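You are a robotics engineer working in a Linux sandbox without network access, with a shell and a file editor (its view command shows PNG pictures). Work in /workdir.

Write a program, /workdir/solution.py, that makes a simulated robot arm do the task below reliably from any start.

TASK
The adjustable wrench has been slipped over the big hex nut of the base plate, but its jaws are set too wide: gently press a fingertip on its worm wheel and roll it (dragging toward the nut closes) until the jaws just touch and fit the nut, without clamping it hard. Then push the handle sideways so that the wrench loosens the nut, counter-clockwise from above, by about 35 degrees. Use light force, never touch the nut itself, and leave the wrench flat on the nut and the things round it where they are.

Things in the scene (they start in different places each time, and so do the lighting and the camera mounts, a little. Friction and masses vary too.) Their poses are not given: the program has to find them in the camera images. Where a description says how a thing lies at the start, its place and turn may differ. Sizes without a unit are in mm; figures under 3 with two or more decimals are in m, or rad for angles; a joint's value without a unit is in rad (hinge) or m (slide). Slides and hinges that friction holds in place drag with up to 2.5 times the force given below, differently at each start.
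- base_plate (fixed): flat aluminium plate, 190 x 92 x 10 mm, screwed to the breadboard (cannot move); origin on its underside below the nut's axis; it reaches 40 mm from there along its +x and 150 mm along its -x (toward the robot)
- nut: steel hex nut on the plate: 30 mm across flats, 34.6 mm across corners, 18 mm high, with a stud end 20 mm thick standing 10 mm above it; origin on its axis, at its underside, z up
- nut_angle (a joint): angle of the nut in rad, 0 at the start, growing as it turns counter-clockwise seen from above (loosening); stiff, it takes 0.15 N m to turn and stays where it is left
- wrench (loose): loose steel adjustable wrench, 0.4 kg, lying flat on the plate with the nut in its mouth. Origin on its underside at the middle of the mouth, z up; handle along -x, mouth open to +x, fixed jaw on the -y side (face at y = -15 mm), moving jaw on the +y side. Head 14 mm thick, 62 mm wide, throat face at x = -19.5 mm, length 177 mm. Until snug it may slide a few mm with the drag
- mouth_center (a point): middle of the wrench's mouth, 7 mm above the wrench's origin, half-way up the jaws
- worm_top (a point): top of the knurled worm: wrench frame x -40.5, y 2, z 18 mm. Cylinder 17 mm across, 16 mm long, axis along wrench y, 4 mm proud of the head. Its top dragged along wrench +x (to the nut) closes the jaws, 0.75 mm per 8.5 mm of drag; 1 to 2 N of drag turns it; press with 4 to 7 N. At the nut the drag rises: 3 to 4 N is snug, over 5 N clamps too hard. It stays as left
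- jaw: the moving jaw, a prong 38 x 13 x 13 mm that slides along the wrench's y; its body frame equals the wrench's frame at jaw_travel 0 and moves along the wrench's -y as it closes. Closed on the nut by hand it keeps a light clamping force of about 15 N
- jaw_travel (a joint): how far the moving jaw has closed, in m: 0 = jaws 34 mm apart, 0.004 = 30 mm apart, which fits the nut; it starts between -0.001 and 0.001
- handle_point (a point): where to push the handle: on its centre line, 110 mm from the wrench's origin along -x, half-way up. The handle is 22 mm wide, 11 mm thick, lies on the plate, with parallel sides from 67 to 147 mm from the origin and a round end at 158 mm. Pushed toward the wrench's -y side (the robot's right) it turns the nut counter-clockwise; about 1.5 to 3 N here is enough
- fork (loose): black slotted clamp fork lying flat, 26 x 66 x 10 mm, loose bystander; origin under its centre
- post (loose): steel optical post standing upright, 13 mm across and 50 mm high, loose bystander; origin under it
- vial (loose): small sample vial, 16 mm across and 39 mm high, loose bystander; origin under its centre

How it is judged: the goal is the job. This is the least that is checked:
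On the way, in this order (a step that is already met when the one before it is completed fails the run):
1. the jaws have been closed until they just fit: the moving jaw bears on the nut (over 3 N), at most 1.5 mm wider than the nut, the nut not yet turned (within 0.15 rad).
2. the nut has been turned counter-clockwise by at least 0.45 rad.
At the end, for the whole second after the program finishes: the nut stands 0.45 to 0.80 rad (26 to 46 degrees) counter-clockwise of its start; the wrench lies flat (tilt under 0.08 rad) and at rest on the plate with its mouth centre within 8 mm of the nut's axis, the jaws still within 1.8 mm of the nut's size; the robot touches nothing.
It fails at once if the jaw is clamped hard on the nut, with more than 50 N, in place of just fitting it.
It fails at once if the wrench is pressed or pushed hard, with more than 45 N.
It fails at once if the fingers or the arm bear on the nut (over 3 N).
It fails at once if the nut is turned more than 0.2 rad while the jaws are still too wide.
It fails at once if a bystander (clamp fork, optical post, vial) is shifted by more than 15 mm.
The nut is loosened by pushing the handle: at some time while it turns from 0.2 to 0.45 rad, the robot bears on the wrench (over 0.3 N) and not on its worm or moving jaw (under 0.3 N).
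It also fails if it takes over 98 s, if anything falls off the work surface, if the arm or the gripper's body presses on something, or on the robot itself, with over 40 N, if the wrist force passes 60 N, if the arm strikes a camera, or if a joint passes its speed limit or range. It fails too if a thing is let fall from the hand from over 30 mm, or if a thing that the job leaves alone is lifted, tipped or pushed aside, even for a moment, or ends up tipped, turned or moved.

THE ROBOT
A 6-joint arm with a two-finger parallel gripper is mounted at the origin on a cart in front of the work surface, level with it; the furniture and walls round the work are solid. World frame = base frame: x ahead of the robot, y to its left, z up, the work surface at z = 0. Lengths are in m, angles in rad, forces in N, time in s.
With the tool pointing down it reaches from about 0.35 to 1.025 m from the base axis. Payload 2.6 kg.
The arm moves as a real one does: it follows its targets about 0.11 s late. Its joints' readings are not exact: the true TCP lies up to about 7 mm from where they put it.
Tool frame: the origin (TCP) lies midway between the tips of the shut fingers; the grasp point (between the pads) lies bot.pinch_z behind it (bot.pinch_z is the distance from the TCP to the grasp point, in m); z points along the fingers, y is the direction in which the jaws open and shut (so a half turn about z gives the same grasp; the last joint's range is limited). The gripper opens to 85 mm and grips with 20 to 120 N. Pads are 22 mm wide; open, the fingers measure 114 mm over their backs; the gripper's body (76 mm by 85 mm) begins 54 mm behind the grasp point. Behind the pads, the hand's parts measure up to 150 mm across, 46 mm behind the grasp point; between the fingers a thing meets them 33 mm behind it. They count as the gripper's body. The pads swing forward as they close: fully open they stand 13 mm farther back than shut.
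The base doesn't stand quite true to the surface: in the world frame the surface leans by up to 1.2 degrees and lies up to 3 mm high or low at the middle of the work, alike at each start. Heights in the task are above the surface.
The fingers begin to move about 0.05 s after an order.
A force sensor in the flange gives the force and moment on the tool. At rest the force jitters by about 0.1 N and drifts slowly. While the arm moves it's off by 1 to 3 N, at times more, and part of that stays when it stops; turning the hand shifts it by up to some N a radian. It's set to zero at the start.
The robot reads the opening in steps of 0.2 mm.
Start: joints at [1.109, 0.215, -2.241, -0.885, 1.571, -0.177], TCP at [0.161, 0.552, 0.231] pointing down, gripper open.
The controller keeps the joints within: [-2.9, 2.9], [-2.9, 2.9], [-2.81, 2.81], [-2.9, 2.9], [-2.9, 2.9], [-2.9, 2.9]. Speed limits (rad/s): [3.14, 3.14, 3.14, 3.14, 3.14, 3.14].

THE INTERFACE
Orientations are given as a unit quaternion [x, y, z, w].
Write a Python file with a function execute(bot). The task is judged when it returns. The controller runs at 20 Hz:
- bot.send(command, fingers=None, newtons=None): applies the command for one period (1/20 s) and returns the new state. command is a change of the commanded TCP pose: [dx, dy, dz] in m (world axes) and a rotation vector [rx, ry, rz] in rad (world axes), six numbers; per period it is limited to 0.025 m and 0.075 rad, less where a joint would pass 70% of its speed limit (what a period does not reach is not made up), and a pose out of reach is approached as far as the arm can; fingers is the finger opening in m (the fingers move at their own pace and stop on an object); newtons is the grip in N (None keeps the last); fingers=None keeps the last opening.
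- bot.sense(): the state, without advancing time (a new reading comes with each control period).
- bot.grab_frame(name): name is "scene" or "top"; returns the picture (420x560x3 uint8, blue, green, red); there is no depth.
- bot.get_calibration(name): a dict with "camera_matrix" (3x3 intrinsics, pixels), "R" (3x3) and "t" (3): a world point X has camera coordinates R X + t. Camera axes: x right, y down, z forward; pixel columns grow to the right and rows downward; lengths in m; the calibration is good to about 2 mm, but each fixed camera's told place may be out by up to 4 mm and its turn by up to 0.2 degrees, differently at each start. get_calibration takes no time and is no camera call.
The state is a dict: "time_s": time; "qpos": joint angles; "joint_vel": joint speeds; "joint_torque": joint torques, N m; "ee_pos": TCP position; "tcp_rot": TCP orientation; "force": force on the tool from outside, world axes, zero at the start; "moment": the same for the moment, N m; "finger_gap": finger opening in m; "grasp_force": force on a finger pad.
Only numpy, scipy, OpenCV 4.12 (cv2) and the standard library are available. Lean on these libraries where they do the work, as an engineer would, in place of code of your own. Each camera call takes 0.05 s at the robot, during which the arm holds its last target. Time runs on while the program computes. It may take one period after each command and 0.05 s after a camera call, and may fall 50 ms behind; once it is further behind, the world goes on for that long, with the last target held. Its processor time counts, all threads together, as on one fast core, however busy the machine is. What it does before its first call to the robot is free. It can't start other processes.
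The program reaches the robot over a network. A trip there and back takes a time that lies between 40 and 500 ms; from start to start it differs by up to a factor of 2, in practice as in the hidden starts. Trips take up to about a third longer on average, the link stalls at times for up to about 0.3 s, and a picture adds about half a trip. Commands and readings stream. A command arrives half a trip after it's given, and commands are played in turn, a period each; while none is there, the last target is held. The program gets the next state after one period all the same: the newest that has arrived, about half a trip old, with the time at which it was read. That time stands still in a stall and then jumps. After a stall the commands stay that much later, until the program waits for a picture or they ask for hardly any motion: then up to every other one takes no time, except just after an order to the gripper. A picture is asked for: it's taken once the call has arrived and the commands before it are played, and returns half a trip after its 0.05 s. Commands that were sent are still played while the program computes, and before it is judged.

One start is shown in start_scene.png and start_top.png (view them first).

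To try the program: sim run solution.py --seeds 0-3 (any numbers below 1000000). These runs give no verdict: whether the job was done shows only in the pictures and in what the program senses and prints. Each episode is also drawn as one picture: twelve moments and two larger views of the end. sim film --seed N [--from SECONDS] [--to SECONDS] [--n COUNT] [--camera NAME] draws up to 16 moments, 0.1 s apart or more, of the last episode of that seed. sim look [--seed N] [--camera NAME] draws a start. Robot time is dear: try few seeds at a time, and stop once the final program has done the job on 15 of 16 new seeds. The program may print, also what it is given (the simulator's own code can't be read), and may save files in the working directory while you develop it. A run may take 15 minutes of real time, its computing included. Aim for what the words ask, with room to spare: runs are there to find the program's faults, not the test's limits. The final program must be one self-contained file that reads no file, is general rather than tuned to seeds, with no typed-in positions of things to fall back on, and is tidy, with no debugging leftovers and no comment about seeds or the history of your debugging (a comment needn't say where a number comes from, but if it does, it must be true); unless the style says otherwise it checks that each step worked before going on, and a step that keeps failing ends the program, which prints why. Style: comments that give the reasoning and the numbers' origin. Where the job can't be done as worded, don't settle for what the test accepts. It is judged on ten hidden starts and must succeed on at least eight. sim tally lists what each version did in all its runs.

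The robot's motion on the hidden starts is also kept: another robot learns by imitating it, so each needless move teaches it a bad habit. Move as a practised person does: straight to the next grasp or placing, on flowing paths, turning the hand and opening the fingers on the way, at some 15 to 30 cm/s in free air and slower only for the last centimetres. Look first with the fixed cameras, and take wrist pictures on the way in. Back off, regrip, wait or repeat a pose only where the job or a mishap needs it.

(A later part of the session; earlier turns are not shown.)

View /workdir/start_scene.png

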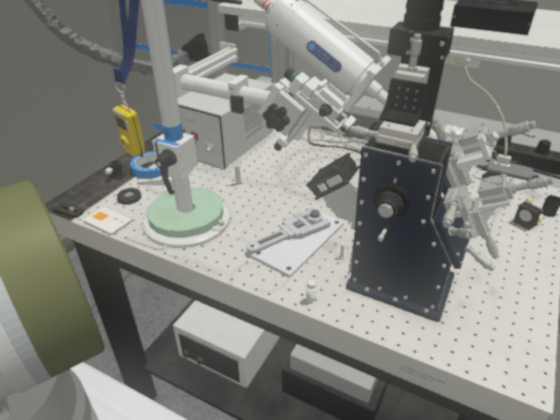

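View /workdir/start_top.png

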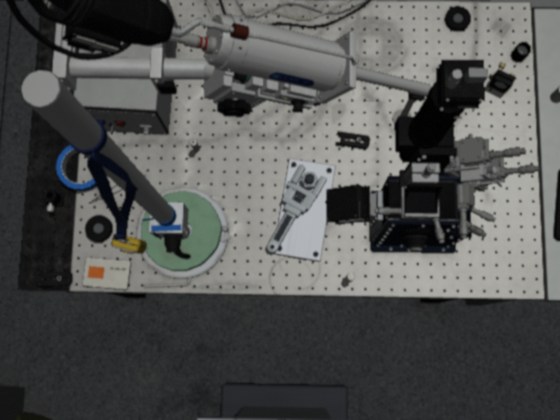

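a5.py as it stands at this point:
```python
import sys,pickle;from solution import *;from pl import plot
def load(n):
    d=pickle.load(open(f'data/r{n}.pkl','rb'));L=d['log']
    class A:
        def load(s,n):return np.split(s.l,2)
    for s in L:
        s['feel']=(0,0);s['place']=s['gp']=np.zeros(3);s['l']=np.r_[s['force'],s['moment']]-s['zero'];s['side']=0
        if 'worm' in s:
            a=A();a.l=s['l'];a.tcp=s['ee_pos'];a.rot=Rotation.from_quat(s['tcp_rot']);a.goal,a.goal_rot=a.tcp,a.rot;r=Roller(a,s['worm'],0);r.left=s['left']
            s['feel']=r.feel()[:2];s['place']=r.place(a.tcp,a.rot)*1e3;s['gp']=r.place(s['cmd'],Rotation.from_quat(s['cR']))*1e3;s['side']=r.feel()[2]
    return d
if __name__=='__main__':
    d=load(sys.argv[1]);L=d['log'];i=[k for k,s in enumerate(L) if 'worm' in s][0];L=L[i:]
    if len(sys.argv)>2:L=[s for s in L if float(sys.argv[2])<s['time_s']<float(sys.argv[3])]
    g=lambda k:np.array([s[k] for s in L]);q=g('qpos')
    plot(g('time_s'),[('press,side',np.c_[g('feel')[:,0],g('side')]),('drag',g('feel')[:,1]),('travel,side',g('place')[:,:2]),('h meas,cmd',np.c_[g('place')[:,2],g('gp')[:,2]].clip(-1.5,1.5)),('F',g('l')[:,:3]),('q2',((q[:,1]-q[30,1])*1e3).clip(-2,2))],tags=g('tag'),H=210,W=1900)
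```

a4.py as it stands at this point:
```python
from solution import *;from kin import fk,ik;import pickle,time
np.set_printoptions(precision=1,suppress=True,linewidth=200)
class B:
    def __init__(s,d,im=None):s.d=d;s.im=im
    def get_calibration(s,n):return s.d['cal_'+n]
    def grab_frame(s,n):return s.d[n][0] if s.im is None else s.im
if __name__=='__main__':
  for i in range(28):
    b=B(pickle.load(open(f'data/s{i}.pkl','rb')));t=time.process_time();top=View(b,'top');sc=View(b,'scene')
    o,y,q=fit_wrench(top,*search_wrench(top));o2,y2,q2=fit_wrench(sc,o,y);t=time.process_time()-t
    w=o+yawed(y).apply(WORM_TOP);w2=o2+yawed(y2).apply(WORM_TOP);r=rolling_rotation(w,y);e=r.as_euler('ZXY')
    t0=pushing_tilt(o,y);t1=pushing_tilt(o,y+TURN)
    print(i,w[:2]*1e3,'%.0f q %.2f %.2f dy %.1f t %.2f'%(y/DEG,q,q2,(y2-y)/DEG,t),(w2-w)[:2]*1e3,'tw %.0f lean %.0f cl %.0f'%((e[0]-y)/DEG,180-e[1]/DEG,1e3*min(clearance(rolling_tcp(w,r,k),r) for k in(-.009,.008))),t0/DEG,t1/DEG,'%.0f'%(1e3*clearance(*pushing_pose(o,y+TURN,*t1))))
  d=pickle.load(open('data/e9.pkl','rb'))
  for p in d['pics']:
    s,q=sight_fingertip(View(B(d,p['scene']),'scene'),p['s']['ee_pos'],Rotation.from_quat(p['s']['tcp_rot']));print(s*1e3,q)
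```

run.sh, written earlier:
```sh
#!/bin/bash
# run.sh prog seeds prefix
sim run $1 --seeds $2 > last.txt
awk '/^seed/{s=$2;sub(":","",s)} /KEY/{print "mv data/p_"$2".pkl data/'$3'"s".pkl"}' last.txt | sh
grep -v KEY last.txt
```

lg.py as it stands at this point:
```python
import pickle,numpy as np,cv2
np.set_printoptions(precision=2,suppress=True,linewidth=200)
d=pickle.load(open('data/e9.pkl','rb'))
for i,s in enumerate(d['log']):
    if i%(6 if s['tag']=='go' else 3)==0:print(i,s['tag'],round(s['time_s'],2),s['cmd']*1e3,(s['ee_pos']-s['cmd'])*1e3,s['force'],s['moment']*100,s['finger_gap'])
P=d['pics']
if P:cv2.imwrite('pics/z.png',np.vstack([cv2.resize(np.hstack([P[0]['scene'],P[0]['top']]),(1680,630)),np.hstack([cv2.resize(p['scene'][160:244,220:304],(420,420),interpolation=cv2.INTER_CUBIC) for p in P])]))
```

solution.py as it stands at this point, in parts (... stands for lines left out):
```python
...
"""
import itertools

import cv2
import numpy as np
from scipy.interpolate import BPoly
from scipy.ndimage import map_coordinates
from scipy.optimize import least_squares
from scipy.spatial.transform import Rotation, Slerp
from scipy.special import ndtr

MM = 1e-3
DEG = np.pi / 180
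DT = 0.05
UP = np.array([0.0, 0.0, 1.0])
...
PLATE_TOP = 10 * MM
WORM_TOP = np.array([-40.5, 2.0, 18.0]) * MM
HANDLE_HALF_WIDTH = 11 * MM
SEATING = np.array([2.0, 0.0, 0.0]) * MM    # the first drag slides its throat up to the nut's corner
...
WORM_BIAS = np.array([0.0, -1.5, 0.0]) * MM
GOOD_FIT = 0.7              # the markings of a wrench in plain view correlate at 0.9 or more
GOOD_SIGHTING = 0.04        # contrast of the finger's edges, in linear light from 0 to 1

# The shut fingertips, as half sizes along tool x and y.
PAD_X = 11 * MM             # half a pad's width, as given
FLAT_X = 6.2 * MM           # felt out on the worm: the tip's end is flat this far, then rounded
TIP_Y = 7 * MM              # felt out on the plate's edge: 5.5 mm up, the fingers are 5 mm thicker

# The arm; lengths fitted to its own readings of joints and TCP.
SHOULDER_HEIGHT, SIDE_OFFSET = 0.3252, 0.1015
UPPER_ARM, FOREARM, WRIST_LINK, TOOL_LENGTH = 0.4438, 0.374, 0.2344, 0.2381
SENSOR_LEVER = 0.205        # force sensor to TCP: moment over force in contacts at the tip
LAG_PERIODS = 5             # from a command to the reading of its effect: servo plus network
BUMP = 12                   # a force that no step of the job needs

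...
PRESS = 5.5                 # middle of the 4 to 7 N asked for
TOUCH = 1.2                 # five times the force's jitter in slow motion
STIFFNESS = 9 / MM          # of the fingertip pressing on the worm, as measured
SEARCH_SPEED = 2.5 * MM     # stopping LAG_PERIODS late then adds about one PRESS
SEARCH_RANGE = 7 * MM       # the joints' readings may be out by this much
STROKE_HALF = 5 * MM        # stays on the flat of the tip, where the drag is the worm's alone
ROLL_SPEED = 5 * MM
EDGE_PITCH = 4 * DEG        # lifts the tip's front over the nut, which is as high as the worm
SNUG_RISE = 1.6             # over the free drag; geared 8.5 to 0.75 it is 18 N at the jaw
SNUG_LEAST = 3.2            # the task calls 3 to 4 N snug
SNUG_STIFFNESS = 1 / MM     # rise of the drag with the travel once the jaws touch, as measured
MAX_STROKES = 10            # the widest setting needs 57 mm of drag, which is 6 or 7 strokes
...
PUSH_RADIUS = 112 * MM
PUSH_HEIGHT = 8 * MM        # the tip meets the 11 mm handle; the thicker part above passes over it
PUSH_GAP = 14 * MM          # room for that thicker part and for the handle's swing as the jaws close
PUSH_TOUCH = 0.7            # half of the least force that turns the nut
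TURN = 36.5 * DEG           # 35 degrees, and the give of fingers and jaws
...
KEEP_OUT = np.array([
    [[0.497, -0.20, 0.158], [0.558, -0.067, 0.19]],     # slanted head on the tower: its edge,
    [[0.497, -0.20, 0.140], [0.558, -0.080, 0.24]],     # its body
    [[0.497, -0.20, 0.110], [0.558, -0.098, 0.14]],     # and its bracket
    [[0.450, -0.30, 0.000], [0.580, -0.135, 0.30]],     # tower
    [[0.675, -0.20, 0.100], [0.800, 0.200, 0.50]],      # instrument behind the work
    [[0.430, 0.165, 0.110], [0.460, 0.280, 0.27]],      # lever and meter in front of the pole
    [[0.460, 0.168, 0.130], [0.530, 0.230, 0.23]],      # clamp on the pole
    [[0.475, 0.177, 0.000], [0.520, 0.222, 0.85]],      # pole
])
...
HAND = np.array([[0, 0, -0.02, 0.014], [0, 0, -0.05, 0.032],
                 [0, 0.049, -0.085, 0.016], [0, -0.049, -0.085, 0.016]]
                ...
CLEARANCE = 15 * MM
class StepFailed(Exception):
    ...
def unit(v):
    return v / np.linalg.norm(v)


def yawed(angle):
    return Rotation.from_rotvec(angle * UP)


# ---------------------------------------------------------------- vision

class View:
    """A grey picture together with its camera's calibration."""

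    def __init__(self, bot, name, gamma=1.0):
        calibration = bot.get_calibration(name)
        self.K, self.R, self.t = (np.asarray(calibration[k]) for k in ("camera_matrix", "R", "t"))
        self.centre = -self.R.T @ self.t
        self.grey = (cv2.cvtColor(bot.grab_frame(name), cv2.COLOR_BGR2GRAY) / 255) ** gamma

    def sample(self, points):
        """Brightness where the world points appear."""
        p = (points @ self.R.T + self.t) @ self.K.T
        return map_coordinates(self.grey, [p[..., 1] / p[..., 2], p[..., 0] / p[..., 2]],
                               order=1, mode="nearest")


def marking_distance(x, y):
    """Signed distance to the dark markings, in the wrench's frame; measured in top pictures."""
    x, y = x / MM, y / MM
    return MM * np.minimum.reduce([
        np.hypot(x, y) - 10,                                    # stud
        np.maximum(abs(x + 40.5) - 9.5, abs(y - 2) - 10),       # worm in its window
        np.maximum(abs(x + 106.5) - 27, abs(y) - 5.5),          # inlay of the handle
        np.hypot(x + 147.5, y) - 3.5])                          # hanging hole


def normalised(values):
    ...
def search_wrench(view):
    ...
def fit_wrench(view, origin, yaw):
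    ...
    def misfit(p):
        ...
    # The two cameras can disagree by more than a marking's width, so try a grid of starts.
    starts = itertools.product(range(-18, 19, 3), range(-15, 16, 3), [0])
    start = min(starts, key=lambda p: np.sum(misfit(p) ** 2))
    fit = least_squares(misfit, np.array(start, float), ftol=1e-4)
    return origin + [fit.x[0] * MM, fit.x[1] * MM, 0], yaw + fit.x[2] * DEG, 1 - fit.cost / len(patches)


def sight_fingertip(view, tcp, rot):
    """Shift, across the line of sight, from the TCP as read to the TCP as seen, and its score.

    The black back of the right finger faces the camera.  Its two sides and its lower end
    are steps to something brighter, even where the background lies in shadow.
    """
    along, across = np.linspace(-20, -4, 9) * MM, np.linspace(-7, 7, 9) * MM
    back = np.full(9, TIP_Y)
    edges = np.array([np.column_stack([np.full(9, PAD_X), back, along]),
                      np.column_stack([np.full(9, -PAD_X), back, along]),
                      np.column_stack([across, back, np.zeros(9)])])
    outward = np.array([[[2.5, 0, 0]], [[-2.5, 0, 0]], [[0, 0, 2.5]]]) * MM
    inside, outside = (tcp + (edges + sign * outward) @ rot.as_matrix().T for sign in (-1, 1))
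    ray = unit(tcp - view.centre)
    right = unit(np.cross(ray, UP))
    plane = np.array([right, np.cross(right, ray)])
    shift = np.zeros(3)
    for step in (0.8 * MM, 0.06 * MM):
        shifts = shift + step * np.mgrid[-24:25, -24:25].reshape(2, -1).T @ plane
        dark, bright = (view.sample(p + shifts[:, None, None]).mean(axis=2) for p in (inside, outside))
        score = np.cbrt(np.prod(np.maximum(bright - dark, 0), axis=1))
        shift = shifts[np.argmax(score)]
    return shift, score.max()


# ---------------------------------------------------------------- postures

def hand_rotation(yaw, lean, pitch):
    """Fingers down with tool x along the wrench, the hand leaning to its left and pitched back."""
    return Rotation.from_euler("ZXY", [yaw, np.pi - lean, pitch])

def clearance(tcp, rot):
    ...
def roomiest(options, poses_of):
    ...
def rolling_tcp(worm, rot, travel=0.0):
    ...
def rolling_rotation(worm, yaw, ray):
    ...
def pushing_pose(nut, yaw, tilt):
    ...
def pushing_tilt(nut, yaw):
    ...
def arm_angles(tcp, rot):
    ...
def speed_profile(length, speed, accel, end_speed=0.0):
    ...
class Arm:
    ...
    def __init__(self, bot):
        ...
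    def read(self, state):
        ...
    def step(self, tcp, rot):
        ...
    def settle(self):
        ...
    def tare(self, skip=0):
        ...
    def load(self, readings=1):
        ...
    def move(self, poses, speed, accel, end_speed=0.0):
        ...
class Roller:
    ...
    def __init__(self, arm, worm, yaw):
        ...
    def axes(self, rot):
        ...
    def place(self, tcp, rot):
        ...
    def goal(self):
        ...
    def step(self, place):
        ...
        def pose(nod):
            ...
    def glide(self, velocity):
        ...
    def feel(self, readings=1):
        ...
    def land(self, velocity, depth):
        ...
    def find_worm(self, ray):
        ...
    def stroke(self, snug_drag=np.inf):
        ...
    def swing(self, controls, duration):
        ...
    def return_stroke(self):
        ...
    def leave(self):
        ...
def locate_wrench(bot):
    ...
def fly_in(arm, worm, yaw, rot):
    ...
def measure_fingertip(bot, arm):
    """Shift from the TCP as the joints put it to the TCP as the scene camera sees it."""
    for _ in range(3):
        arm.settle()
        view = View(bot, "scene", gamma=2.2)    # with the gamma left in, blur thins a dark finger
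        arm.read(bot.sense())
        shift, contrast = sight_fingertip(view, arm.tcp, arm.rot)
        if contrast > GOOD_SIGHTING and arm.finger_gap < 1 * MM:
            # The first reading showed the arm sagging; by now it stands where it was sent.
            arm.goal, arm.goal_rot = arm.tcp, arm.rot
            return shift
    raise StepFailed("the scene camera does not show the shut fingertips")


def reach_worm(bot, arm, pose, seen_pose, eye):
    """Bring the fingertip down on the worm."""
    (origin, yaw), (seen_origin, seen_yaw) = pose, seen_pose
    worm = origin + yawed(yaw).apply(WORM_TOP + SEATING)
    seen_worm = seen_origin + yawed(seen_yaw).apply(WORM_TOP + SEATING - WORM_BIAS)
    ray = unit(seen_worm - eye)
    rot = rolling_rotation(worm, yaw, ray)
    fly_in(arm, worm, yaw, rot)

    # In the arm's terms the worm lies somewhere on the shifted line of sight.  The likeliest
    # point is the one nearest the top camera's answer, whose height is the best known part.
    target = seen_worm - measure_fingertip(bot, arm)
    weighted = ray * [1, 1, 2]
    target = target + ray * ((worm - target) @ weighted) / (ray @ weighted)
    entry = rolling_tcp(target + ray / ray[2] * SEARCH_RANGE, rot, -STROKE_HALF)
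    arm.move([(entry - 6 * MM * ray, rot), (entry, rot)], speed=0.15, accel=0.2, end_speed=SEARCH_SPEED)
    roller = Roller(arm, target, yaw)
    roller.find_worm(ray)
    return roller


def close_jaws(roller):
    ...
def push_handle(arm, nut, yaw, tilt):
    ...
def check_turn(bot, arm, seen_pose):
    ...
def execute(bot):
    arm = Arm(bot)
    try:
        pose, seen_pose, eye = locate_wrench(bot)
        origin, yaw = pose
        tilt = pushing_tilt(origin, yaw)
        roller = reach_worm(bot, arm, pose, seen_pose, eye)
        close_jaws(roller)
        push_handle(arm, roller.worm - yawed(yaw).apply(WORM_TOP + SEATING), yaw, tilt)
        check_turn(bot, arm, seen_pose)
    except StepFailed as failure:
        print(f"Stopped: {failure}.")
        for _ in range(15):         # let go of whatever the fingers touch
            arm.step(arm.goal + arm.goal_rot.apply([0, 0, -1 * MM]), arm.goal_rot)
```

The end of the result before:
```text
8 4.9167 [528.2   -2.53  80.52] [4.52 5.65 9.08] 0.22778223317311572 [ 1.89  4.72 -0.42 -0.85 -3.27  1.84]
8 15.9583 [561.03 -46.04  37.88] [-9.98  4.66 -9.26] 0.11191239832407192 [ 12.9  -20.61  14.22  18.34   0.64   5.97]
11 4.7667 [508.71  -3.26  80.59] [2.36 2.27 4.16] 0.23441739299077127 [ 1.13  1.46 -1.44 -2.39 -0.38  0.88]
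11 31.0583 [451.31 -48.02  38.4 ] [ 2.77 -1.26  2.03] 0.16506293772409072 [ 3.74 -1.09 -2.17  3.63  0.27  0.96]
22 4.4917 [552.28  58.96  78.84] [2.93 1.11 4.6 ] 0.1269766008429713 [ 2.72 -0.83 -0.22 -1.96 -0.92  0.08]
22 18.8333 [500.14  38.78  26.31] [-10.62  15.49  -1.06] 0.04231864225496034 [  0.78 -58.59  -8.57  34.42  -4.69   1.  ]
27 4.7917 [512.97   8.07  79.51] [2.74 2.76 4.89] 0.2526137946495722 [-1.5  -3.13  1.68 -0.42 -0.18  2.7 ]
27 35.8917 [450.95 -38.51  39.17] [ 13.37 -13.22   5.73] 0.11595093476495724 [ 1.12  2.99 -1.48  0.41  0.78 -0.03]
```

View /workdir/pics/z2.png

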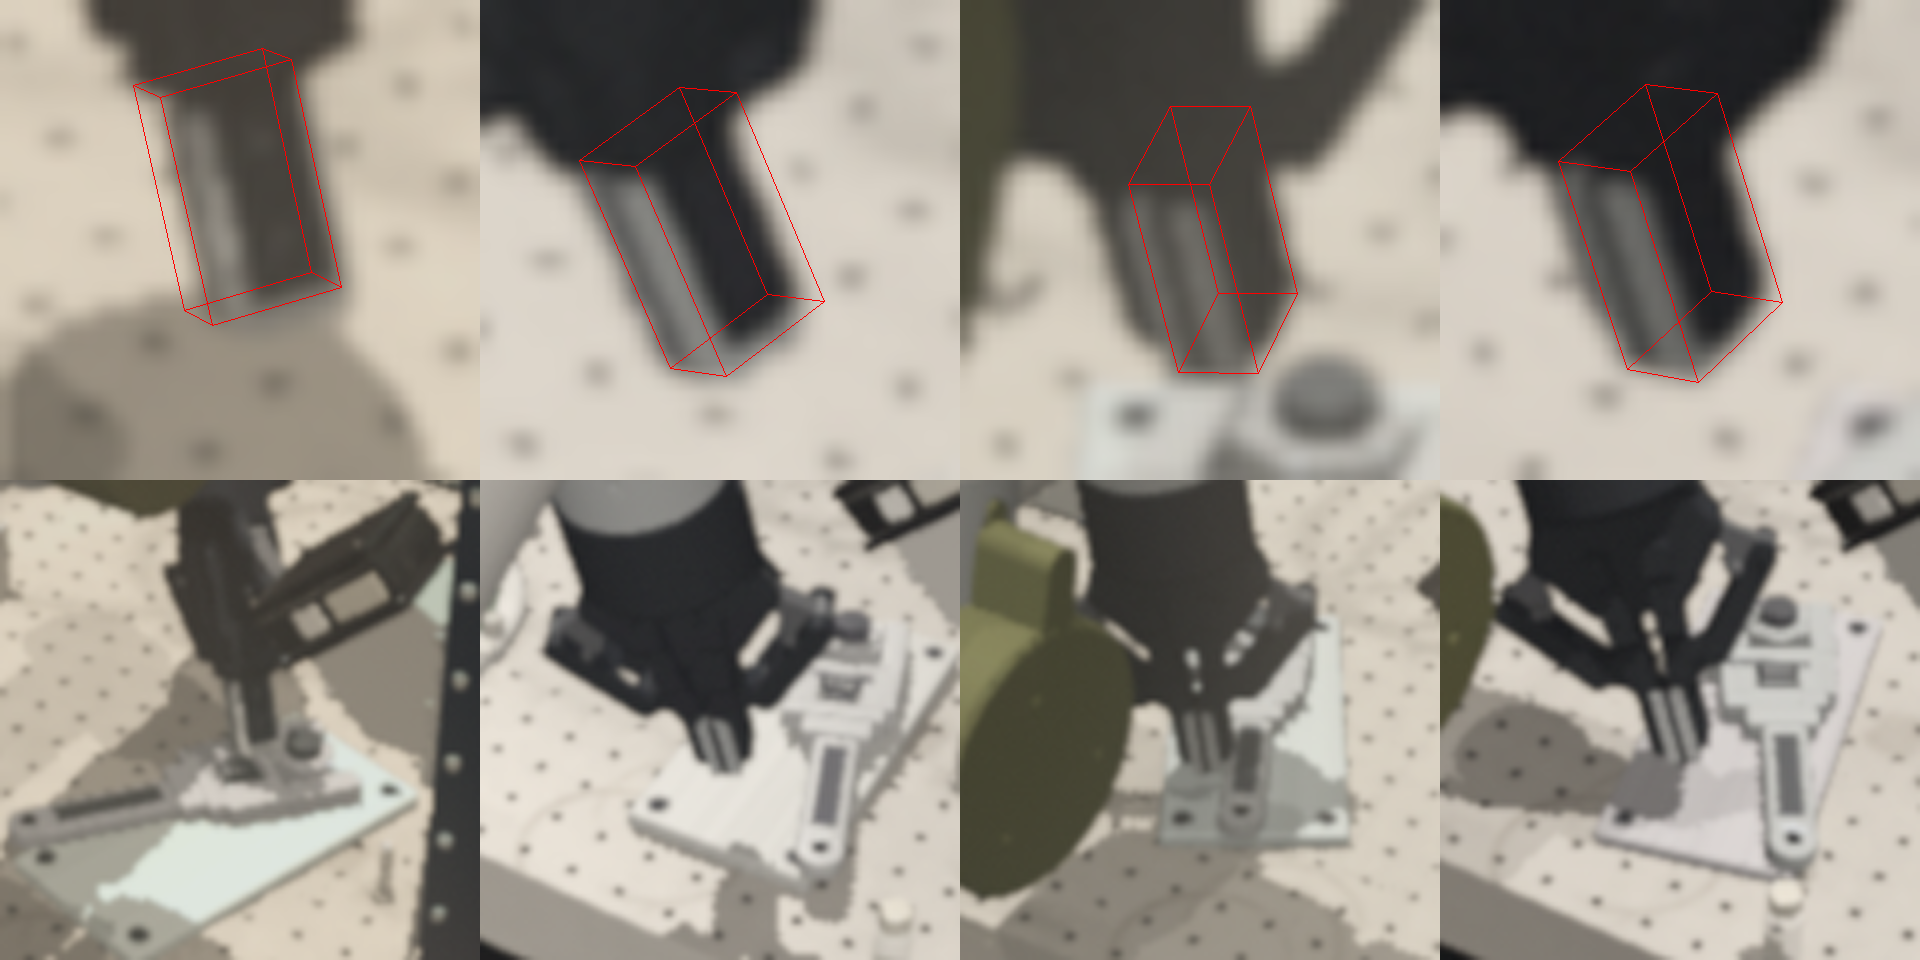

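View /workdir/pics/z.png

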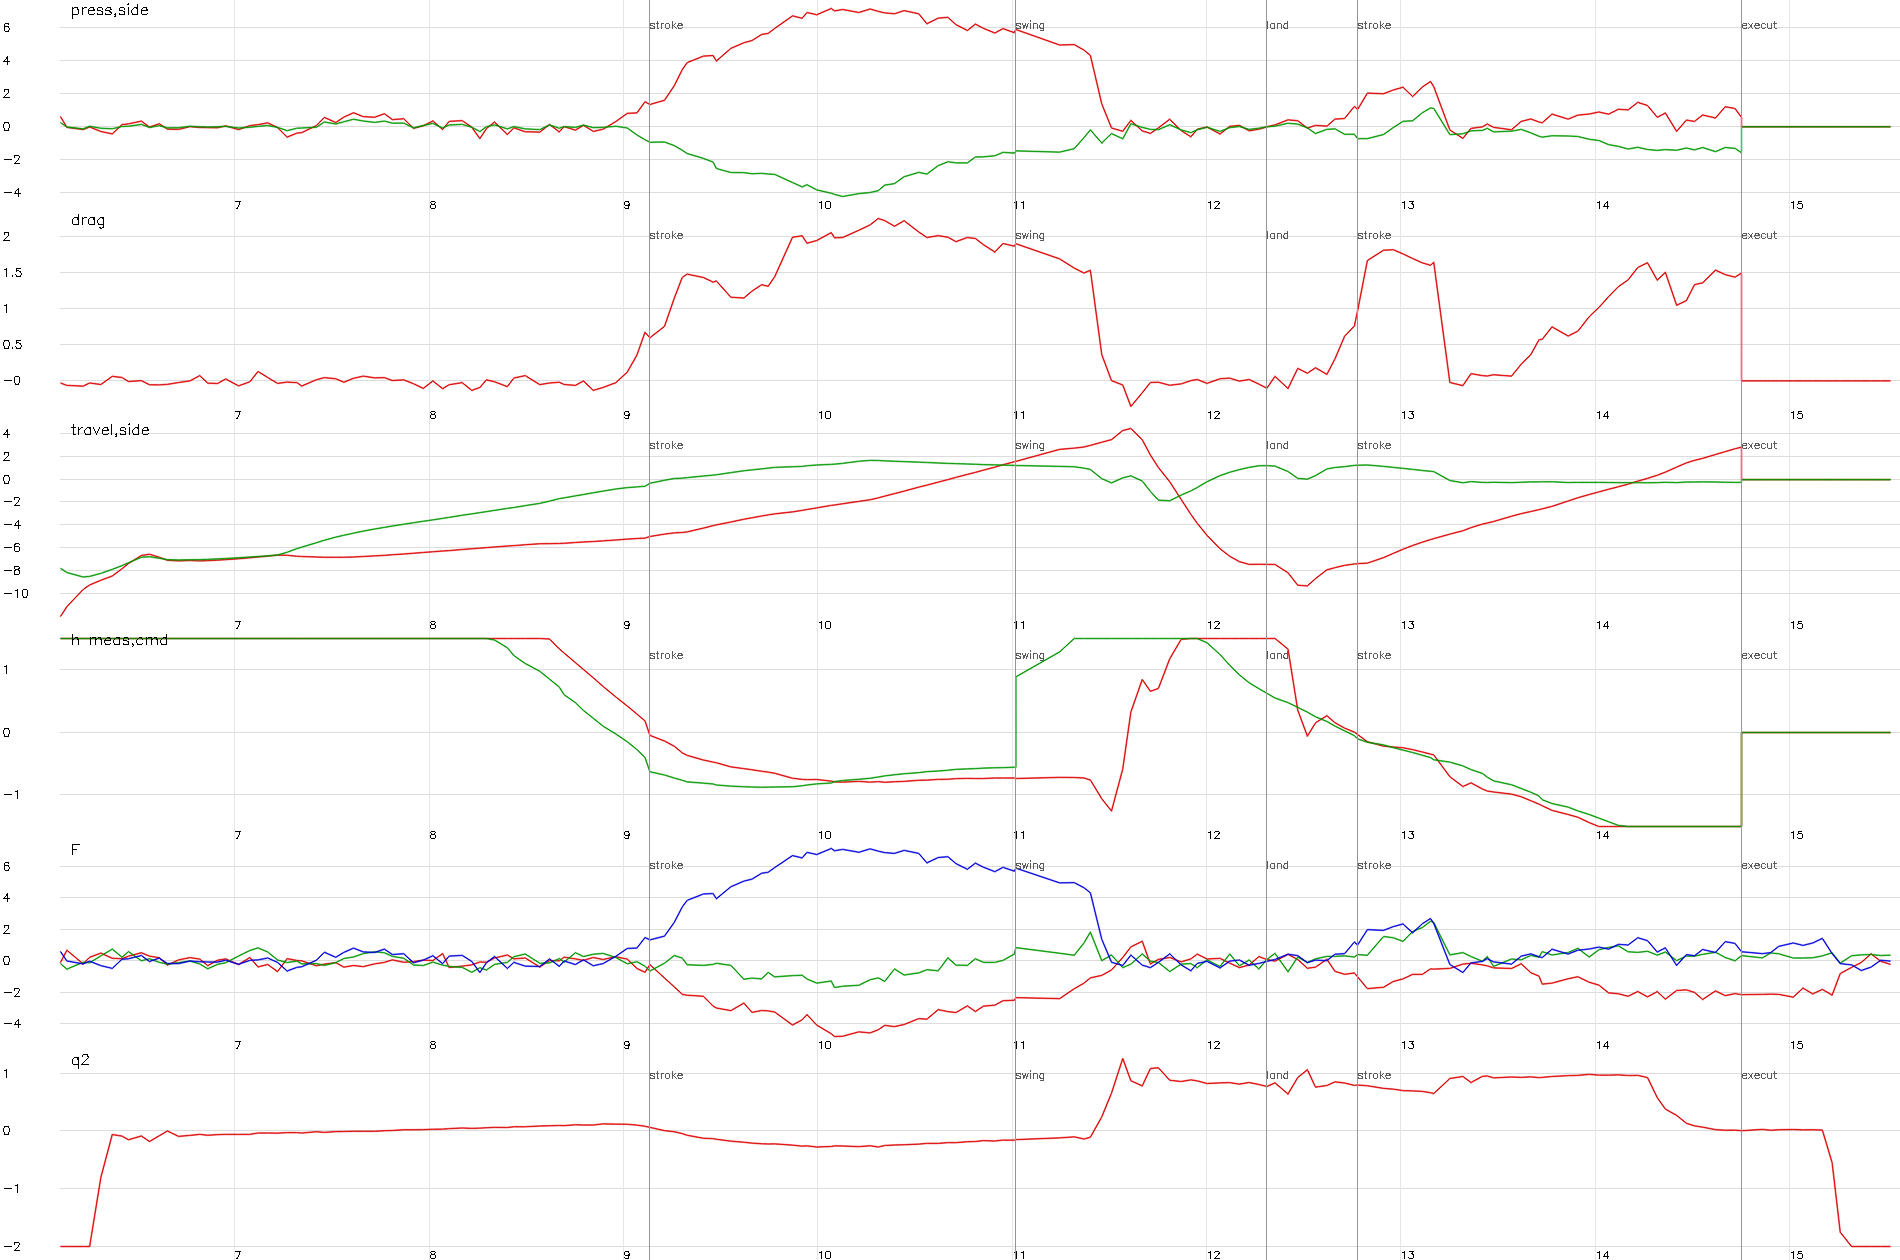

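```bash
cd /workdir; for s in 8 9 11 22 27; do cp data/r$s.pkl data/l$s.pkl; done; python3 - <<'E'
from a5 import *
np.set_printoptions(precision=2,suppress=True,linewidth=200)
for n in (27,11):
  L=load(n)['log'];i=max(k for k,s in enumerate(L) if 'worm' in s)
  for s in L[i-3:i+4]:print(s['tag'],'%.2f'%s['time_s'],s['place'],np.array(s['feel']),s['ee_pos']*1e3,s['l'])
s=open('solution.py').read()
s=s.replace("    weighted = ray","    raise StepFailed('x')\n    weighted = ray").replace("range(15):  ","range(0):  ")
open('dev.py','w').write(s+open('wrap.txt').read())
E
./run.sh dev.py 0,2,3,10,14,16,18,19,20,21,23,25 l | grep -E "ran|peaks"
```

```text
swing 28.55 [ 4.41 -0.1  -0.6 ] [7.11 3.79] [537.36 -22.5   25.52] [-4.39  2.4   6.86  0.19  0.77 -0.19]
swing 28.61 [ 4.41 -0.1  -0.6 ] [6.75 3.84] [537.37 -22.49  25.52] [-3.96  2.57  6.52  0.18  0.78 -0.22]
swing 28.66 [ 4.41 -0.1  -0.6 ] [6.8  3.79] [537.37 -22.49  25.52] [-3.77  2.21  6.58  0.18  0.77 -0.19]
swing 28.72 [ 4.41 -0.1  -0.6 ] [6.55 3.69] [537.36 -22.49  25.52] [-4.07  2.19  6.32  0.17  0.75 -0.19]
move 28.76 [0. 0. 0.] [0 0] [537.38 -22.5   25.53] [-4.56  2.32  5.92  0.18  0.81 -0.21]
move 28.82 [0. 0. 0.] [0 0] [537.38 -22.58  26.04] [-1.28  0.86  0.22  0.17  0.24 -0.06]
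move 28.83 [0. 0. 0.] [0 0] [537.25 -22.68  26.29] [-0.16 -0.36 -0.38  0.05  0.01 -0.01]
swing 23.73 [-2.43 -0.23 -0.94] [6.36 3.58] [532.85 -43.11  25.75] [-4.44  1.77  5.89 -0.2   0.73 -0.33]
swing 23.81 [-2.34 -0.24 -0.94] [6.37 3.6 ] [532.93 -43.14  25.76] [-4.6   1.68  5.87 -0.18  0.73 -0.33]
swing 23.87 [-2.35 -0.24 -0.94] [6.28 3.56] [532.92 -43.13  25.76] [-4.39  1.26  5.82 -0.2   0.73 -0.32]
swing 23.90 [-2.35 -0.24 -0.94] [6.64 3.63] [532.93 -43.13  25.76] [-4.47  1.38  6.18 -0.2   0.74 -0.33]
move 23.97 [0. 0. 0.] [0 0] [533.05 -43.14  25.94] [-3.22  0.48  3.76 -0.19  0.59 -0.27]
move 24.02 [0. 0. 0.] [0 0] [532.97 -43.17  26.57] [-0.42 -0.13  0.51 -0.03  0.05 -0.02]
move 24.07 [0. 0. 0.] [0 0] [532.43 -43.11  27.67] [ 0.42  0.07 -0.27 -0.01 -0.01  0.02]
seed 0: ran (6.48 s, 0.21 s of it while the program computed)
  peaks (forces smoothed over 0.04 s; joint_speed as a share of its limit): {'wrist_N': 0.96, 'joint_speed': 0.34}
seed 2: ran (6.37 s, 0.2 s of it while the program computed)
  peaks (forces smoothed over 0.04 s; joint_speed as a share of its limit): {'wrist_N': 1.04, 'joint_speed': 0.4}
seed 3: ran (6.24 s, 0.21 s of it while the program computed)
  peaks (forces smoothed over 0.04 s; joint_speed as a share of its limit): {'wrist_N': 1.0, 'joint_speed': 0.3}
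seed 10: ran (6.76 s, 0.21 s of it while the program computed)
  peaks (forces smoothed over 0.04 s; joint_speed as a share of its limit): {'wrist_N': 1.65, 'joint_speed': 0.31}
seed 14: ran (6.24 s, 0.21 s of it while the program computed)
  peaks (forces smoothed over 0.04 s; joint_speed as a share of its limit): {'wrist_N': 2.13, 'joint_speed': 0.41}
seed 16: ran (6.47 s, 0.23 s of it while the program computed)
  peaks (forces smoothed over 0.04 s; joint_speed as a share of its limit): {'wrist_N': 1.16, 'joint_speed': 0.3}
seed 18: ran (6.63 s, 0.23 s of it while the program computed)
  peaks (forces smoothed over 0.04 s; joint_speed as a share of its limit): {'wrist_N': 2.55, 'joint_speed': 0.29}
seed 19: ran (6.59 s, 0.21 s of it while the program computed)
  peaks (forces smoothed over 0.04 s; joint_speed as a share of its limit): {'wrist_N': 2.74, 'joint_speed': 0.31}
seed 20: ran (6.3 s, 0.22 s of it while the program computed)
  peaks (forces smoothed over 0.04 s; joint_speed as a share of its limit): {'wrist_N': 2.55, 'joint_speed': 0.33}
seed 21: ran (6.64 s, 0.21 s of it while the program computed)
  peaks (forces smoothed over 0.04 s; joint_speed as a share of its limit): {'wrist_N': 1.04, 'joint_speed': 0.3}
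seed 23: ran (6.47 s, 0.21 s of it while the program computed)
  peaks (forces smoothed over 0.04 s; joint_speed as a share of its limit): {'wrist_N': 1.12, 'joint_speed': 0.43}
seed 25: ran (6.02 s, 0.22 s of it while the program computed)
  peaks (forces smoothed over 0.04 s; joint_speed as a share of its limit): {'wrist_N': 1.11, 'joint_speed': 0.42}
```

```bash
cd /workdir; cp solution.py old1.py; python3 - <<'E'
s=open('solution.py').read()
def between(a,b,new):
    global s
    i=s.index(a);j=s.index(b,i);s=s[:i]+new+s[j:]
s=s.replace("name, gamma=1.0):","name):").replace("(cv2.cvtColor(bot.grab_frame(name), cv2.COLOR_BGR2GRAY) / 255) ** gamma","cv2.cvtColor(bot.grab_frame(name), cv2.COLOR_BGR2GRAY) / 255")
between('        view = View(bot, "scene", gamma','        arm.read(bot.sense())','        view = View(bot, "scene")\n')
between("    def sample(","def marking_distance",'''    def project(self, points):
        p = (points @ self.R.T + self.t) @ self.K.T
        return p[..., :2] / p[..., 2:]

    def sample(self, points):
        """Brightness where the world points appear."""
        p = self.project(points)
        return map_coordinates(self.grey, [p[..., 1], p[..., 0]], order=1, mode="nearest")


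''')
between("def sight_fingertip","# ------------------------------------------------------------",'''def blurred_cover(outline, pixels, blur):
    """Share of each pixel that a convex outline covers."""
    edges = np.roll(outline, -1, axis=0) - outline
    inward = edges[:, ::-1] * [-1, 1] / np.linalg.norm(edges, axis=1, keepdims=True)
    depth = np.sort(pixels @ inward.T - np.sum(outline * inward, axis=1), axis=1)
    return ndtr(depth[:, 0] / blur) * ndtr(depth[:, 1] / blur + 0.5)      # the second edge dims corners


def sight_fingertip(view, tcp, rot):
    """Shift, across the line of sight, from the TCP as read to the TCP as seen, and the fit's quality."""
    outlines = [cv2.convexHull(view.project(tcp + rot.apply(list(itertools.product(*box))) * MM)
                               .astype(np.float32))[:, 0].astype(float) for box in FINGER_BOXES]

    def layers(pixels, blur):
        """What is seen of each box and, last, of the background."""
        shares, rest = [], 1.0
        for outline in outlines:
            shares.append(rest * blurred_cover(outline, pixels, blur))
            rest = rest - shares[-1]
        return np.column_stack([*shares, rest])

    # The pixels that count: the lowest 25 mm of the fingers and a narrow rim of background.
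    tip, above = view.project(np.array([tcp, tcp + rot.apply([0, 0, -25 * MM])]))
    pixels = np.round(tip).astype(int) + np.mgrid[-22:23, -22:23].reshape(2, -1).T
    pixels = pixels[(layers(pixels, 2.0)[:, -1] < 0.96) & ((pixels - above) @ (tip - above) > 0)]

    def seen(offset):
        return view.grey[pixels[:, 1] + offset[1], pixels[:, 0] + offset[0]]

    template = normalised(layers(pixels, 1.0) @ [0.0, 0.5, 0.4, 0.0, 1.0])      # rough shades
    offset = np.array(max(itertools.product(range(-11, 12), repeat=2),
                          key=lambda offset: template @ normalised(seen(offset))))

    # Fine fit, in linear light since the lens blurs before the gamma.  Every part gets a shade
    # of its own, and the background's may change round the tip, where shadows fall.
    light = seen(offset) ** 2.2
    weight = 1 / np.sqrt(light + 0.02)
    bearing = np.arctan2(*(pixels - (tip + above) / 2).T)
    sectors = np.exp(-((bearing[:, None] - np.linspace(-2.4, 2.4, 7)) / 0.8) ** 2)
    sectors /= sectors.sum(axis=1, keepdims=True)

    def misfit(p):
        near_link, back, sides, far_link, rest = layers(pixels - p[:2], p[2]).T
        basis = np.column_stack([near_link + far_link, back, sides, rest[:, None] * sectors]) * weight[:, None]
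        return basis @ nnls(basis, light * weight)[0] - light * weight

    fit = least_squares(misfit, [0.1, 0.1, 0.9], bounds=([-2, -2, 0.5], [2, 2, 1.5]), ftol=1e-4)
    depth = (view.R @ tcp + view.t)[2]
    shift = (offset + fit.x[:2]) * depth / np.diag(view.K)[:2] @ view.R[:2]
    sight_fingertip.dbg = fit
    return shift, 1 - np.mean(fit.fun ** 2) / np.var(light * weight)


''')
s=s.replace("# The arm; lengths",'''# How they look, nearest part first, as ranges of tool x, y and z in mm; fitted to scene pictures.
FINGER_BOXES = [((-7, 7), (7, 12.5), (-45, -5.5)),      # black link behind the right pad
                ((-11, 11), (7, 7), (-45, 0)),          # grey back of that pad
                ((-11, 11), (-7, 7), (-45, 0)),         # grey sides of both pads
                ((-7, 7), (-12.5, -7), (-45, -5.5))]    # black link behind the left pad

# The arm; lengths''')
open('solution.py','w').write(s)
E
cat > a12.py <<'E'
import solution as S,old1,pickle,time,sys;from solution import *;from a4 import B
np.set_printoptions(precision=2,suppress=True,linewidth=200)
ids=[8,16,18,21,10,19,3,11,20,23,9,25,27,2,0,14,22];D=[pickle.load(open(f'data/l{i}.pkl','rb')) for i in ids]
V=[(View(B(d,d['pics'][2][1]),'scene'),d['pics'][2][2]['ee_pos'],Rotation.from_quat(d['pics'][2][2]['tcp_rot'])) for d in D]
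def setp(p):
    a,b,c,x,y=p;S.FINGER_BOXES=[((-a,a),(y,b),(-45,-c)),((-x,x),(y,y),(-45,0)),((-x,x),(-y,y),(-45,0)),((-a,a),(-b,-y),(-45,-c))]
if len(sys.argv)>1:
    from scipy.optimize import minimize
    def f(p):setp(p);return np.mean([np.sqrt(1-sight_fingertip(*v)[1]) for v in V])
    p0=np.array([7,12.5,5.5,11,7]);print(f(p0));r=minimize(f,p0,method='Nelder-Mead',options=dict(maxfev=150,initial_simplex=np.vstack([p0,p0-np.eye(5)])));print(r.x,r.fun);setp(r.x)
# reference: camera offsets from the hole grid
def grid(v):
    x,y=np.mgrid[.44:.70:.001,-.08:.14:.001];g=v.sample(np.dstack([x,y,0*x]));g=(cv2.medianBlur((g*255).astype('u1'),15)/255-g).clip(0,.3)
    return np.array([np.sum(g*np.exp(2j*np.pi*u/.025)) for u in(x,y)])
O=[];R=[];ref=None
for i,d,(v,p,r) in zip(ids,D,V):
    t=time.process_time();sh,q=sight_fingertip(v,p,r);t=time.process_time()-t
    v2=old1.View(B(d,d['pics'][2][1]),'scene',2.2);so,_=old1.sight_fingertip(v2,p,r)
    top=View(B(d,d['pics'][0][1]),'top');sc=View(B(d,d['pics'][1][1]),'scene');G=np.array([grid(top),grid(sc)])
    if ref is None:ref=np.sum([grid(View(B(e,e['pics'][1][1]),'scene')) for e in D],0)
    et,es=np.c_[np.angle(G/ref)/2/np.pi*.025,[0,0]]
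    o,y,_=fit_wrench(top,*search_wrench(top));o2,y2,_=fit_wrench(sc,o,y);dw=o2+yawed(y2).apply(WORM_TOP)-es-(o+yawed(y).apply(WORM_TOP)-et)
    ray=unit(p-v.centre);rt=unit(np.cross(ray,UP));P=np.array([rt,np.cross(rt,ray)])
    R.append(np.r_[P@(sh-es),P@(so-es),yawed(-y).apply(dw)[:2]]*1e3);print(i,'%.0f q %.3f t %.3f'%(y/DEG,q,t),R[-1],sight_fingertip.dbg.x if hasattr(sight_fingertip,'dbg') else '')
    u=v.project(p+sh).astype(int)-[17,22];im=cv2.resize(d['pics'][2][1][u[1]:u[1]+31,u[0]:u[0]+31],None,fx=10,fy=10,interpolation=cv2.INTER_CUBIC)
    for b in (0,2):cv2.polylines(im,[cv2.convexHull(((v.project(p+sh+r.apply(list(itertools.product(*S.FINGER_BOXES[b])))*MM)-u+.5)*10).astype('i4'))],True,(0,0,255))
    O.append(im)
print(np.mean(R,0),np.std(R,0));O.append(O[0]*0);cv2.imwrite('pics/z.png',np.vstack([np.hstack(O[i:i+6]) for i in(0,6,12)]))
E
OMP_NUM_THREADS=1 python3 a12.py 1
```

View /workdir/pics/z.png

```text
Traceback (most recent call last):
  File "/workdir/a12.py", line 10, in <module>
    p0=np.array([7,12.5,5.5,11,7]);print(f(p0));r=minimize(f,p0,method='Nelder-Mead',options=dict(maxfev=150,initial_simplex=np.vstack([p0,p0-np.eye(5)])));print(r.x,r.fun);setp(r.x)
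                                         ~^^^^
  File "/workdir/a12.py", line 9, in f
    def f(p):setp(p);return np.mean([np.sqrt(1-sight_fingertip(*v)[1]) for v in V])
                                               ~~~~~~~~~~~~~~~^^^^
  File "/workdir/solution.py", line 231, in sight_fingertip
    fit = least_squares(misfit, [0.1, 0.1, 0.9], bounds=([-2, -2, 0.5], [2, 2, 1.5]), ftol=1e-4)
  File "/workdir/solution.py", line 229, in misfit
    return basis @ nnls(basis, light * weight)[0] - light * weight
                   ^^^^
NameError: name 'nnls' is not defined
```

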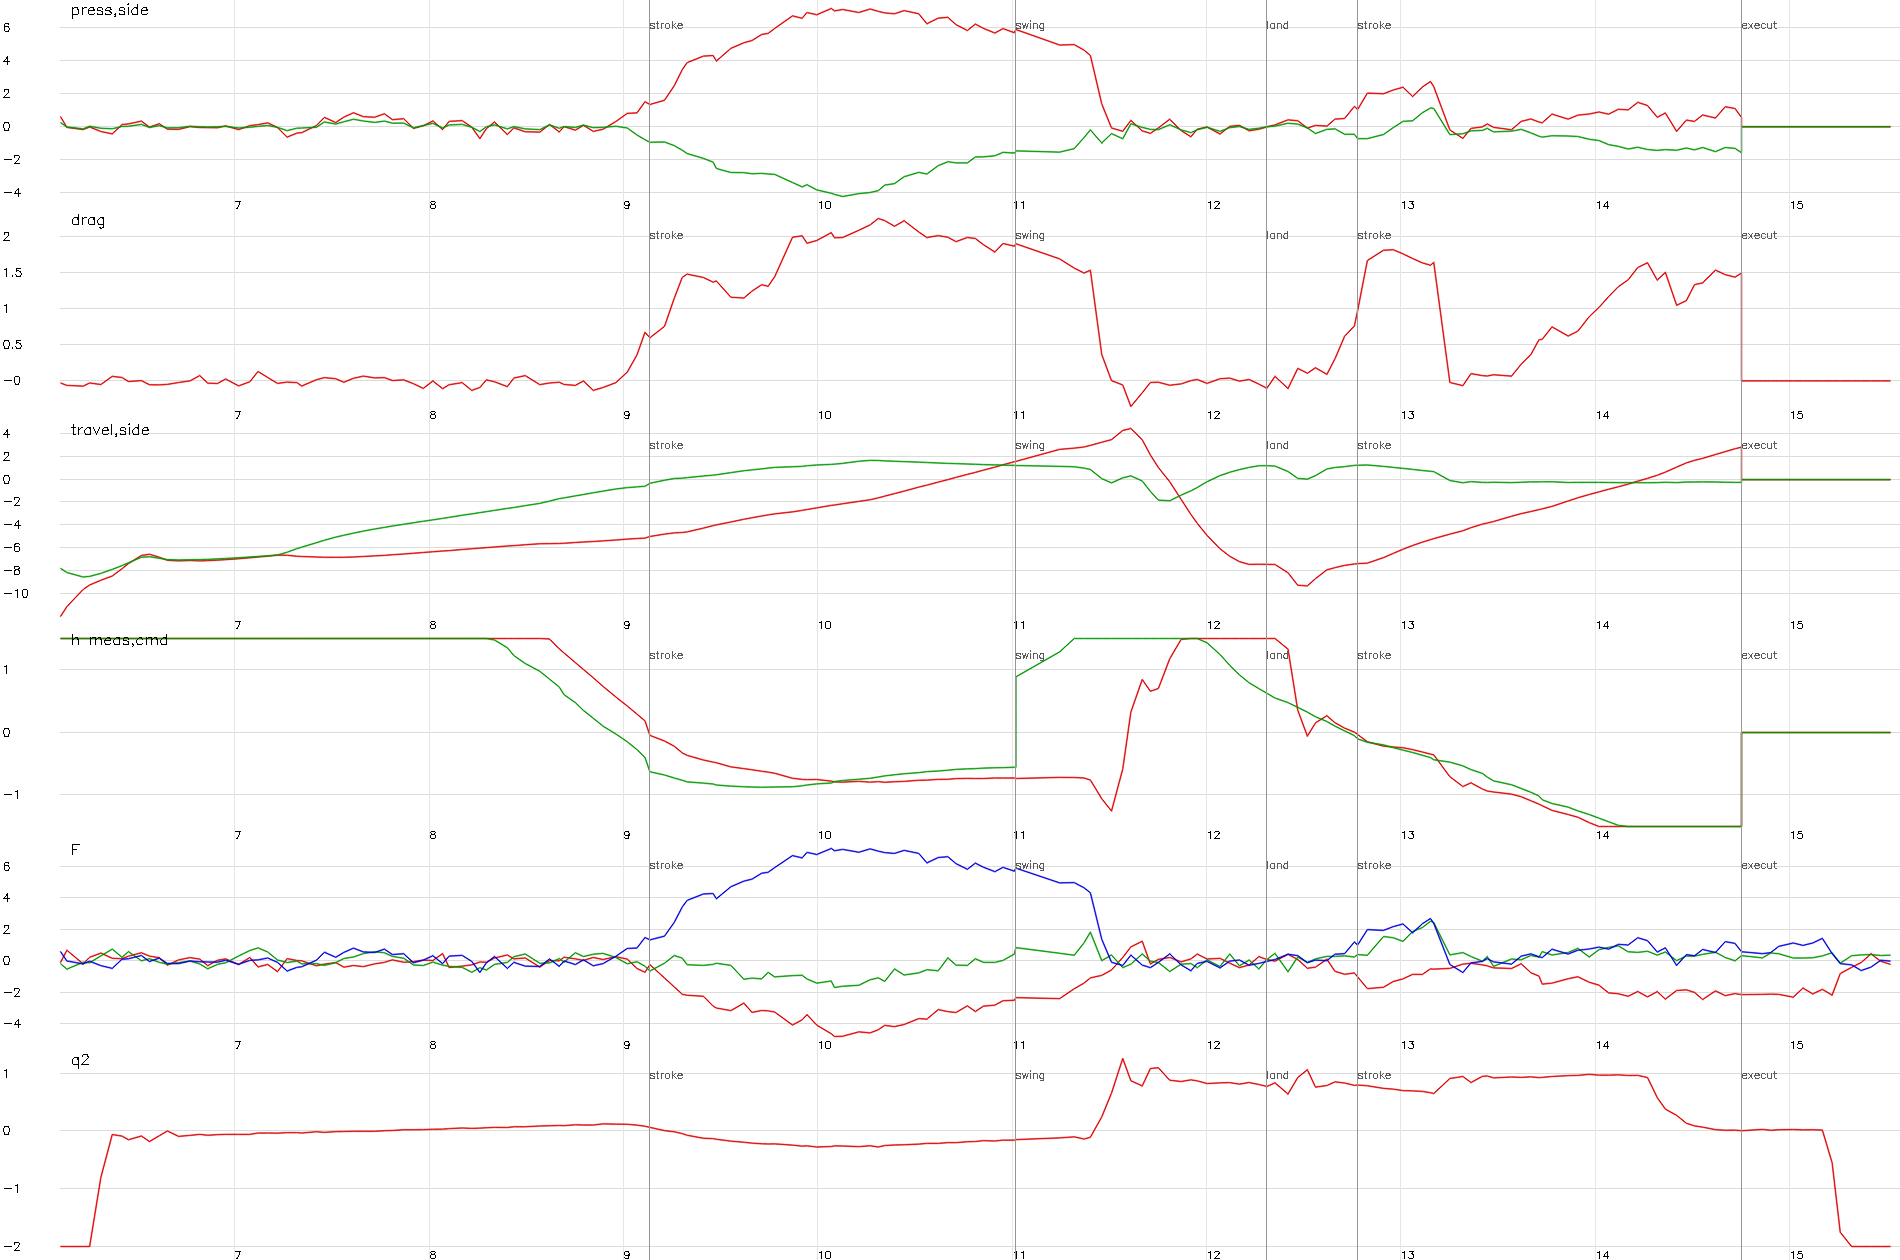

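```bash
cd /workdir; sed -i 's/import least_squares/import least_squares, nnls/' solution.py; OMP_NUM_THREADS=1 python3 a12.py | tail -1;  OMP_NUM_THREADS=1 python3 a12.py 1
```

View /workdir/pics/z.png

```text
[-1.35  7.33 -0.5   7.35 -0.91 -1.87] [0.63 0.5  2.19 1.59 0.71 0.66]
0.3255498473947338
[ 6.82 12.92  5.4   9.54  6.25] 0.2715314945049472
8 -40 q 0.925 t 0.017 [-1.22  6.25 -4.17  9.1   0.59 -1.39] [0.11 0.58 0.95]
16 -42 q 0.976 t 0.016 [-1.44  6.97 -2.43  5.97 -0.41 -1.86] [-0.32  0.04  1.04]
18 -42 q 0.908 t 0.017 [-2.08  7.43 -3.52  7.77 -0.78 -1.96] [-0.03  0.77  1.07]
21 -40 q 0.978 t 0.016 [-1.43  8.17 -2.34  7.05 -0.03 -2.02] [ 0.39 -0.22  1.03]
10 -35 q 0.963 t 0.014 [-1.41  6.6  -3.6   5.25 -0.73 -2.5 ] [ 0.14 -0.06  0.91]
19 -24 q 0.928 t 0.015 [-1.36  6.73 -3.67  5.23 -0.83 -2.1 ] [0.24 0.25 1.  ]
3 -22 q 0.953 t 0.015 [-1.15  6.65  0.21  4.97 -1.42 -2.89] [0.48 0.45 1.03]
11 -17 q 0.943 t 0.015 [-1.86  6.63 -0.32  8.97 -0.68 -1.34] [-0.24  0.41  0.92]
20 -15 q 0.814 t 0.018 [-1.69  7.43  0.77 10.34 -0.58 -1.71] [0.34 1.   0.88]
23 -15 q 0.959 t 0.016 [-0.46  6.28  1.51  7.73 -0.63 -1.51] [-0.33 -0.22  0.96]
9 -12 q 0.959 t 0.015 [-0.85  6.69  0.74  5.46 -1.07 -1.86] [ 0.15 -0.13  0.99]
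25 -10 q 0.925 t 0.016 [-0.3   6.16  1.66  5.8  -1.02 -1.71] [-0.33  0.18  1.  ]
27 -7 q 0.948 t 0.015 [-2.13  7.02 -0.2   7.65 -0.97  0.06] [ 0.39 -0.04  1.03]
2 -5 q 0.936 t 0.015 [-0.31  6.83  1.73  7.67 -0.84 -2.7 ] [-0.21 -0.13  1.01]
0 -2 q 0.919 t 0.015 [-0.86  6.99  1.45  8.33 -1.87 -2.77] [0.39 0.24 1.02]
14 11 q 0.669 t 0.016 [-0.57  8.    1.87  8.77 -1.48 -1.67] [-0.01  0.91  0.9 ]
22 12 q 0.864 t 0.013 [-1.01  7.01  1.76  8.93 -2.79 -1.83] [-0.16  0.19  0.78]
[-1.18  6.93 -0.5   7.35 -0.91 -1.87] [0.56 0.55 2.19 1.59 0.71 0.66]
```

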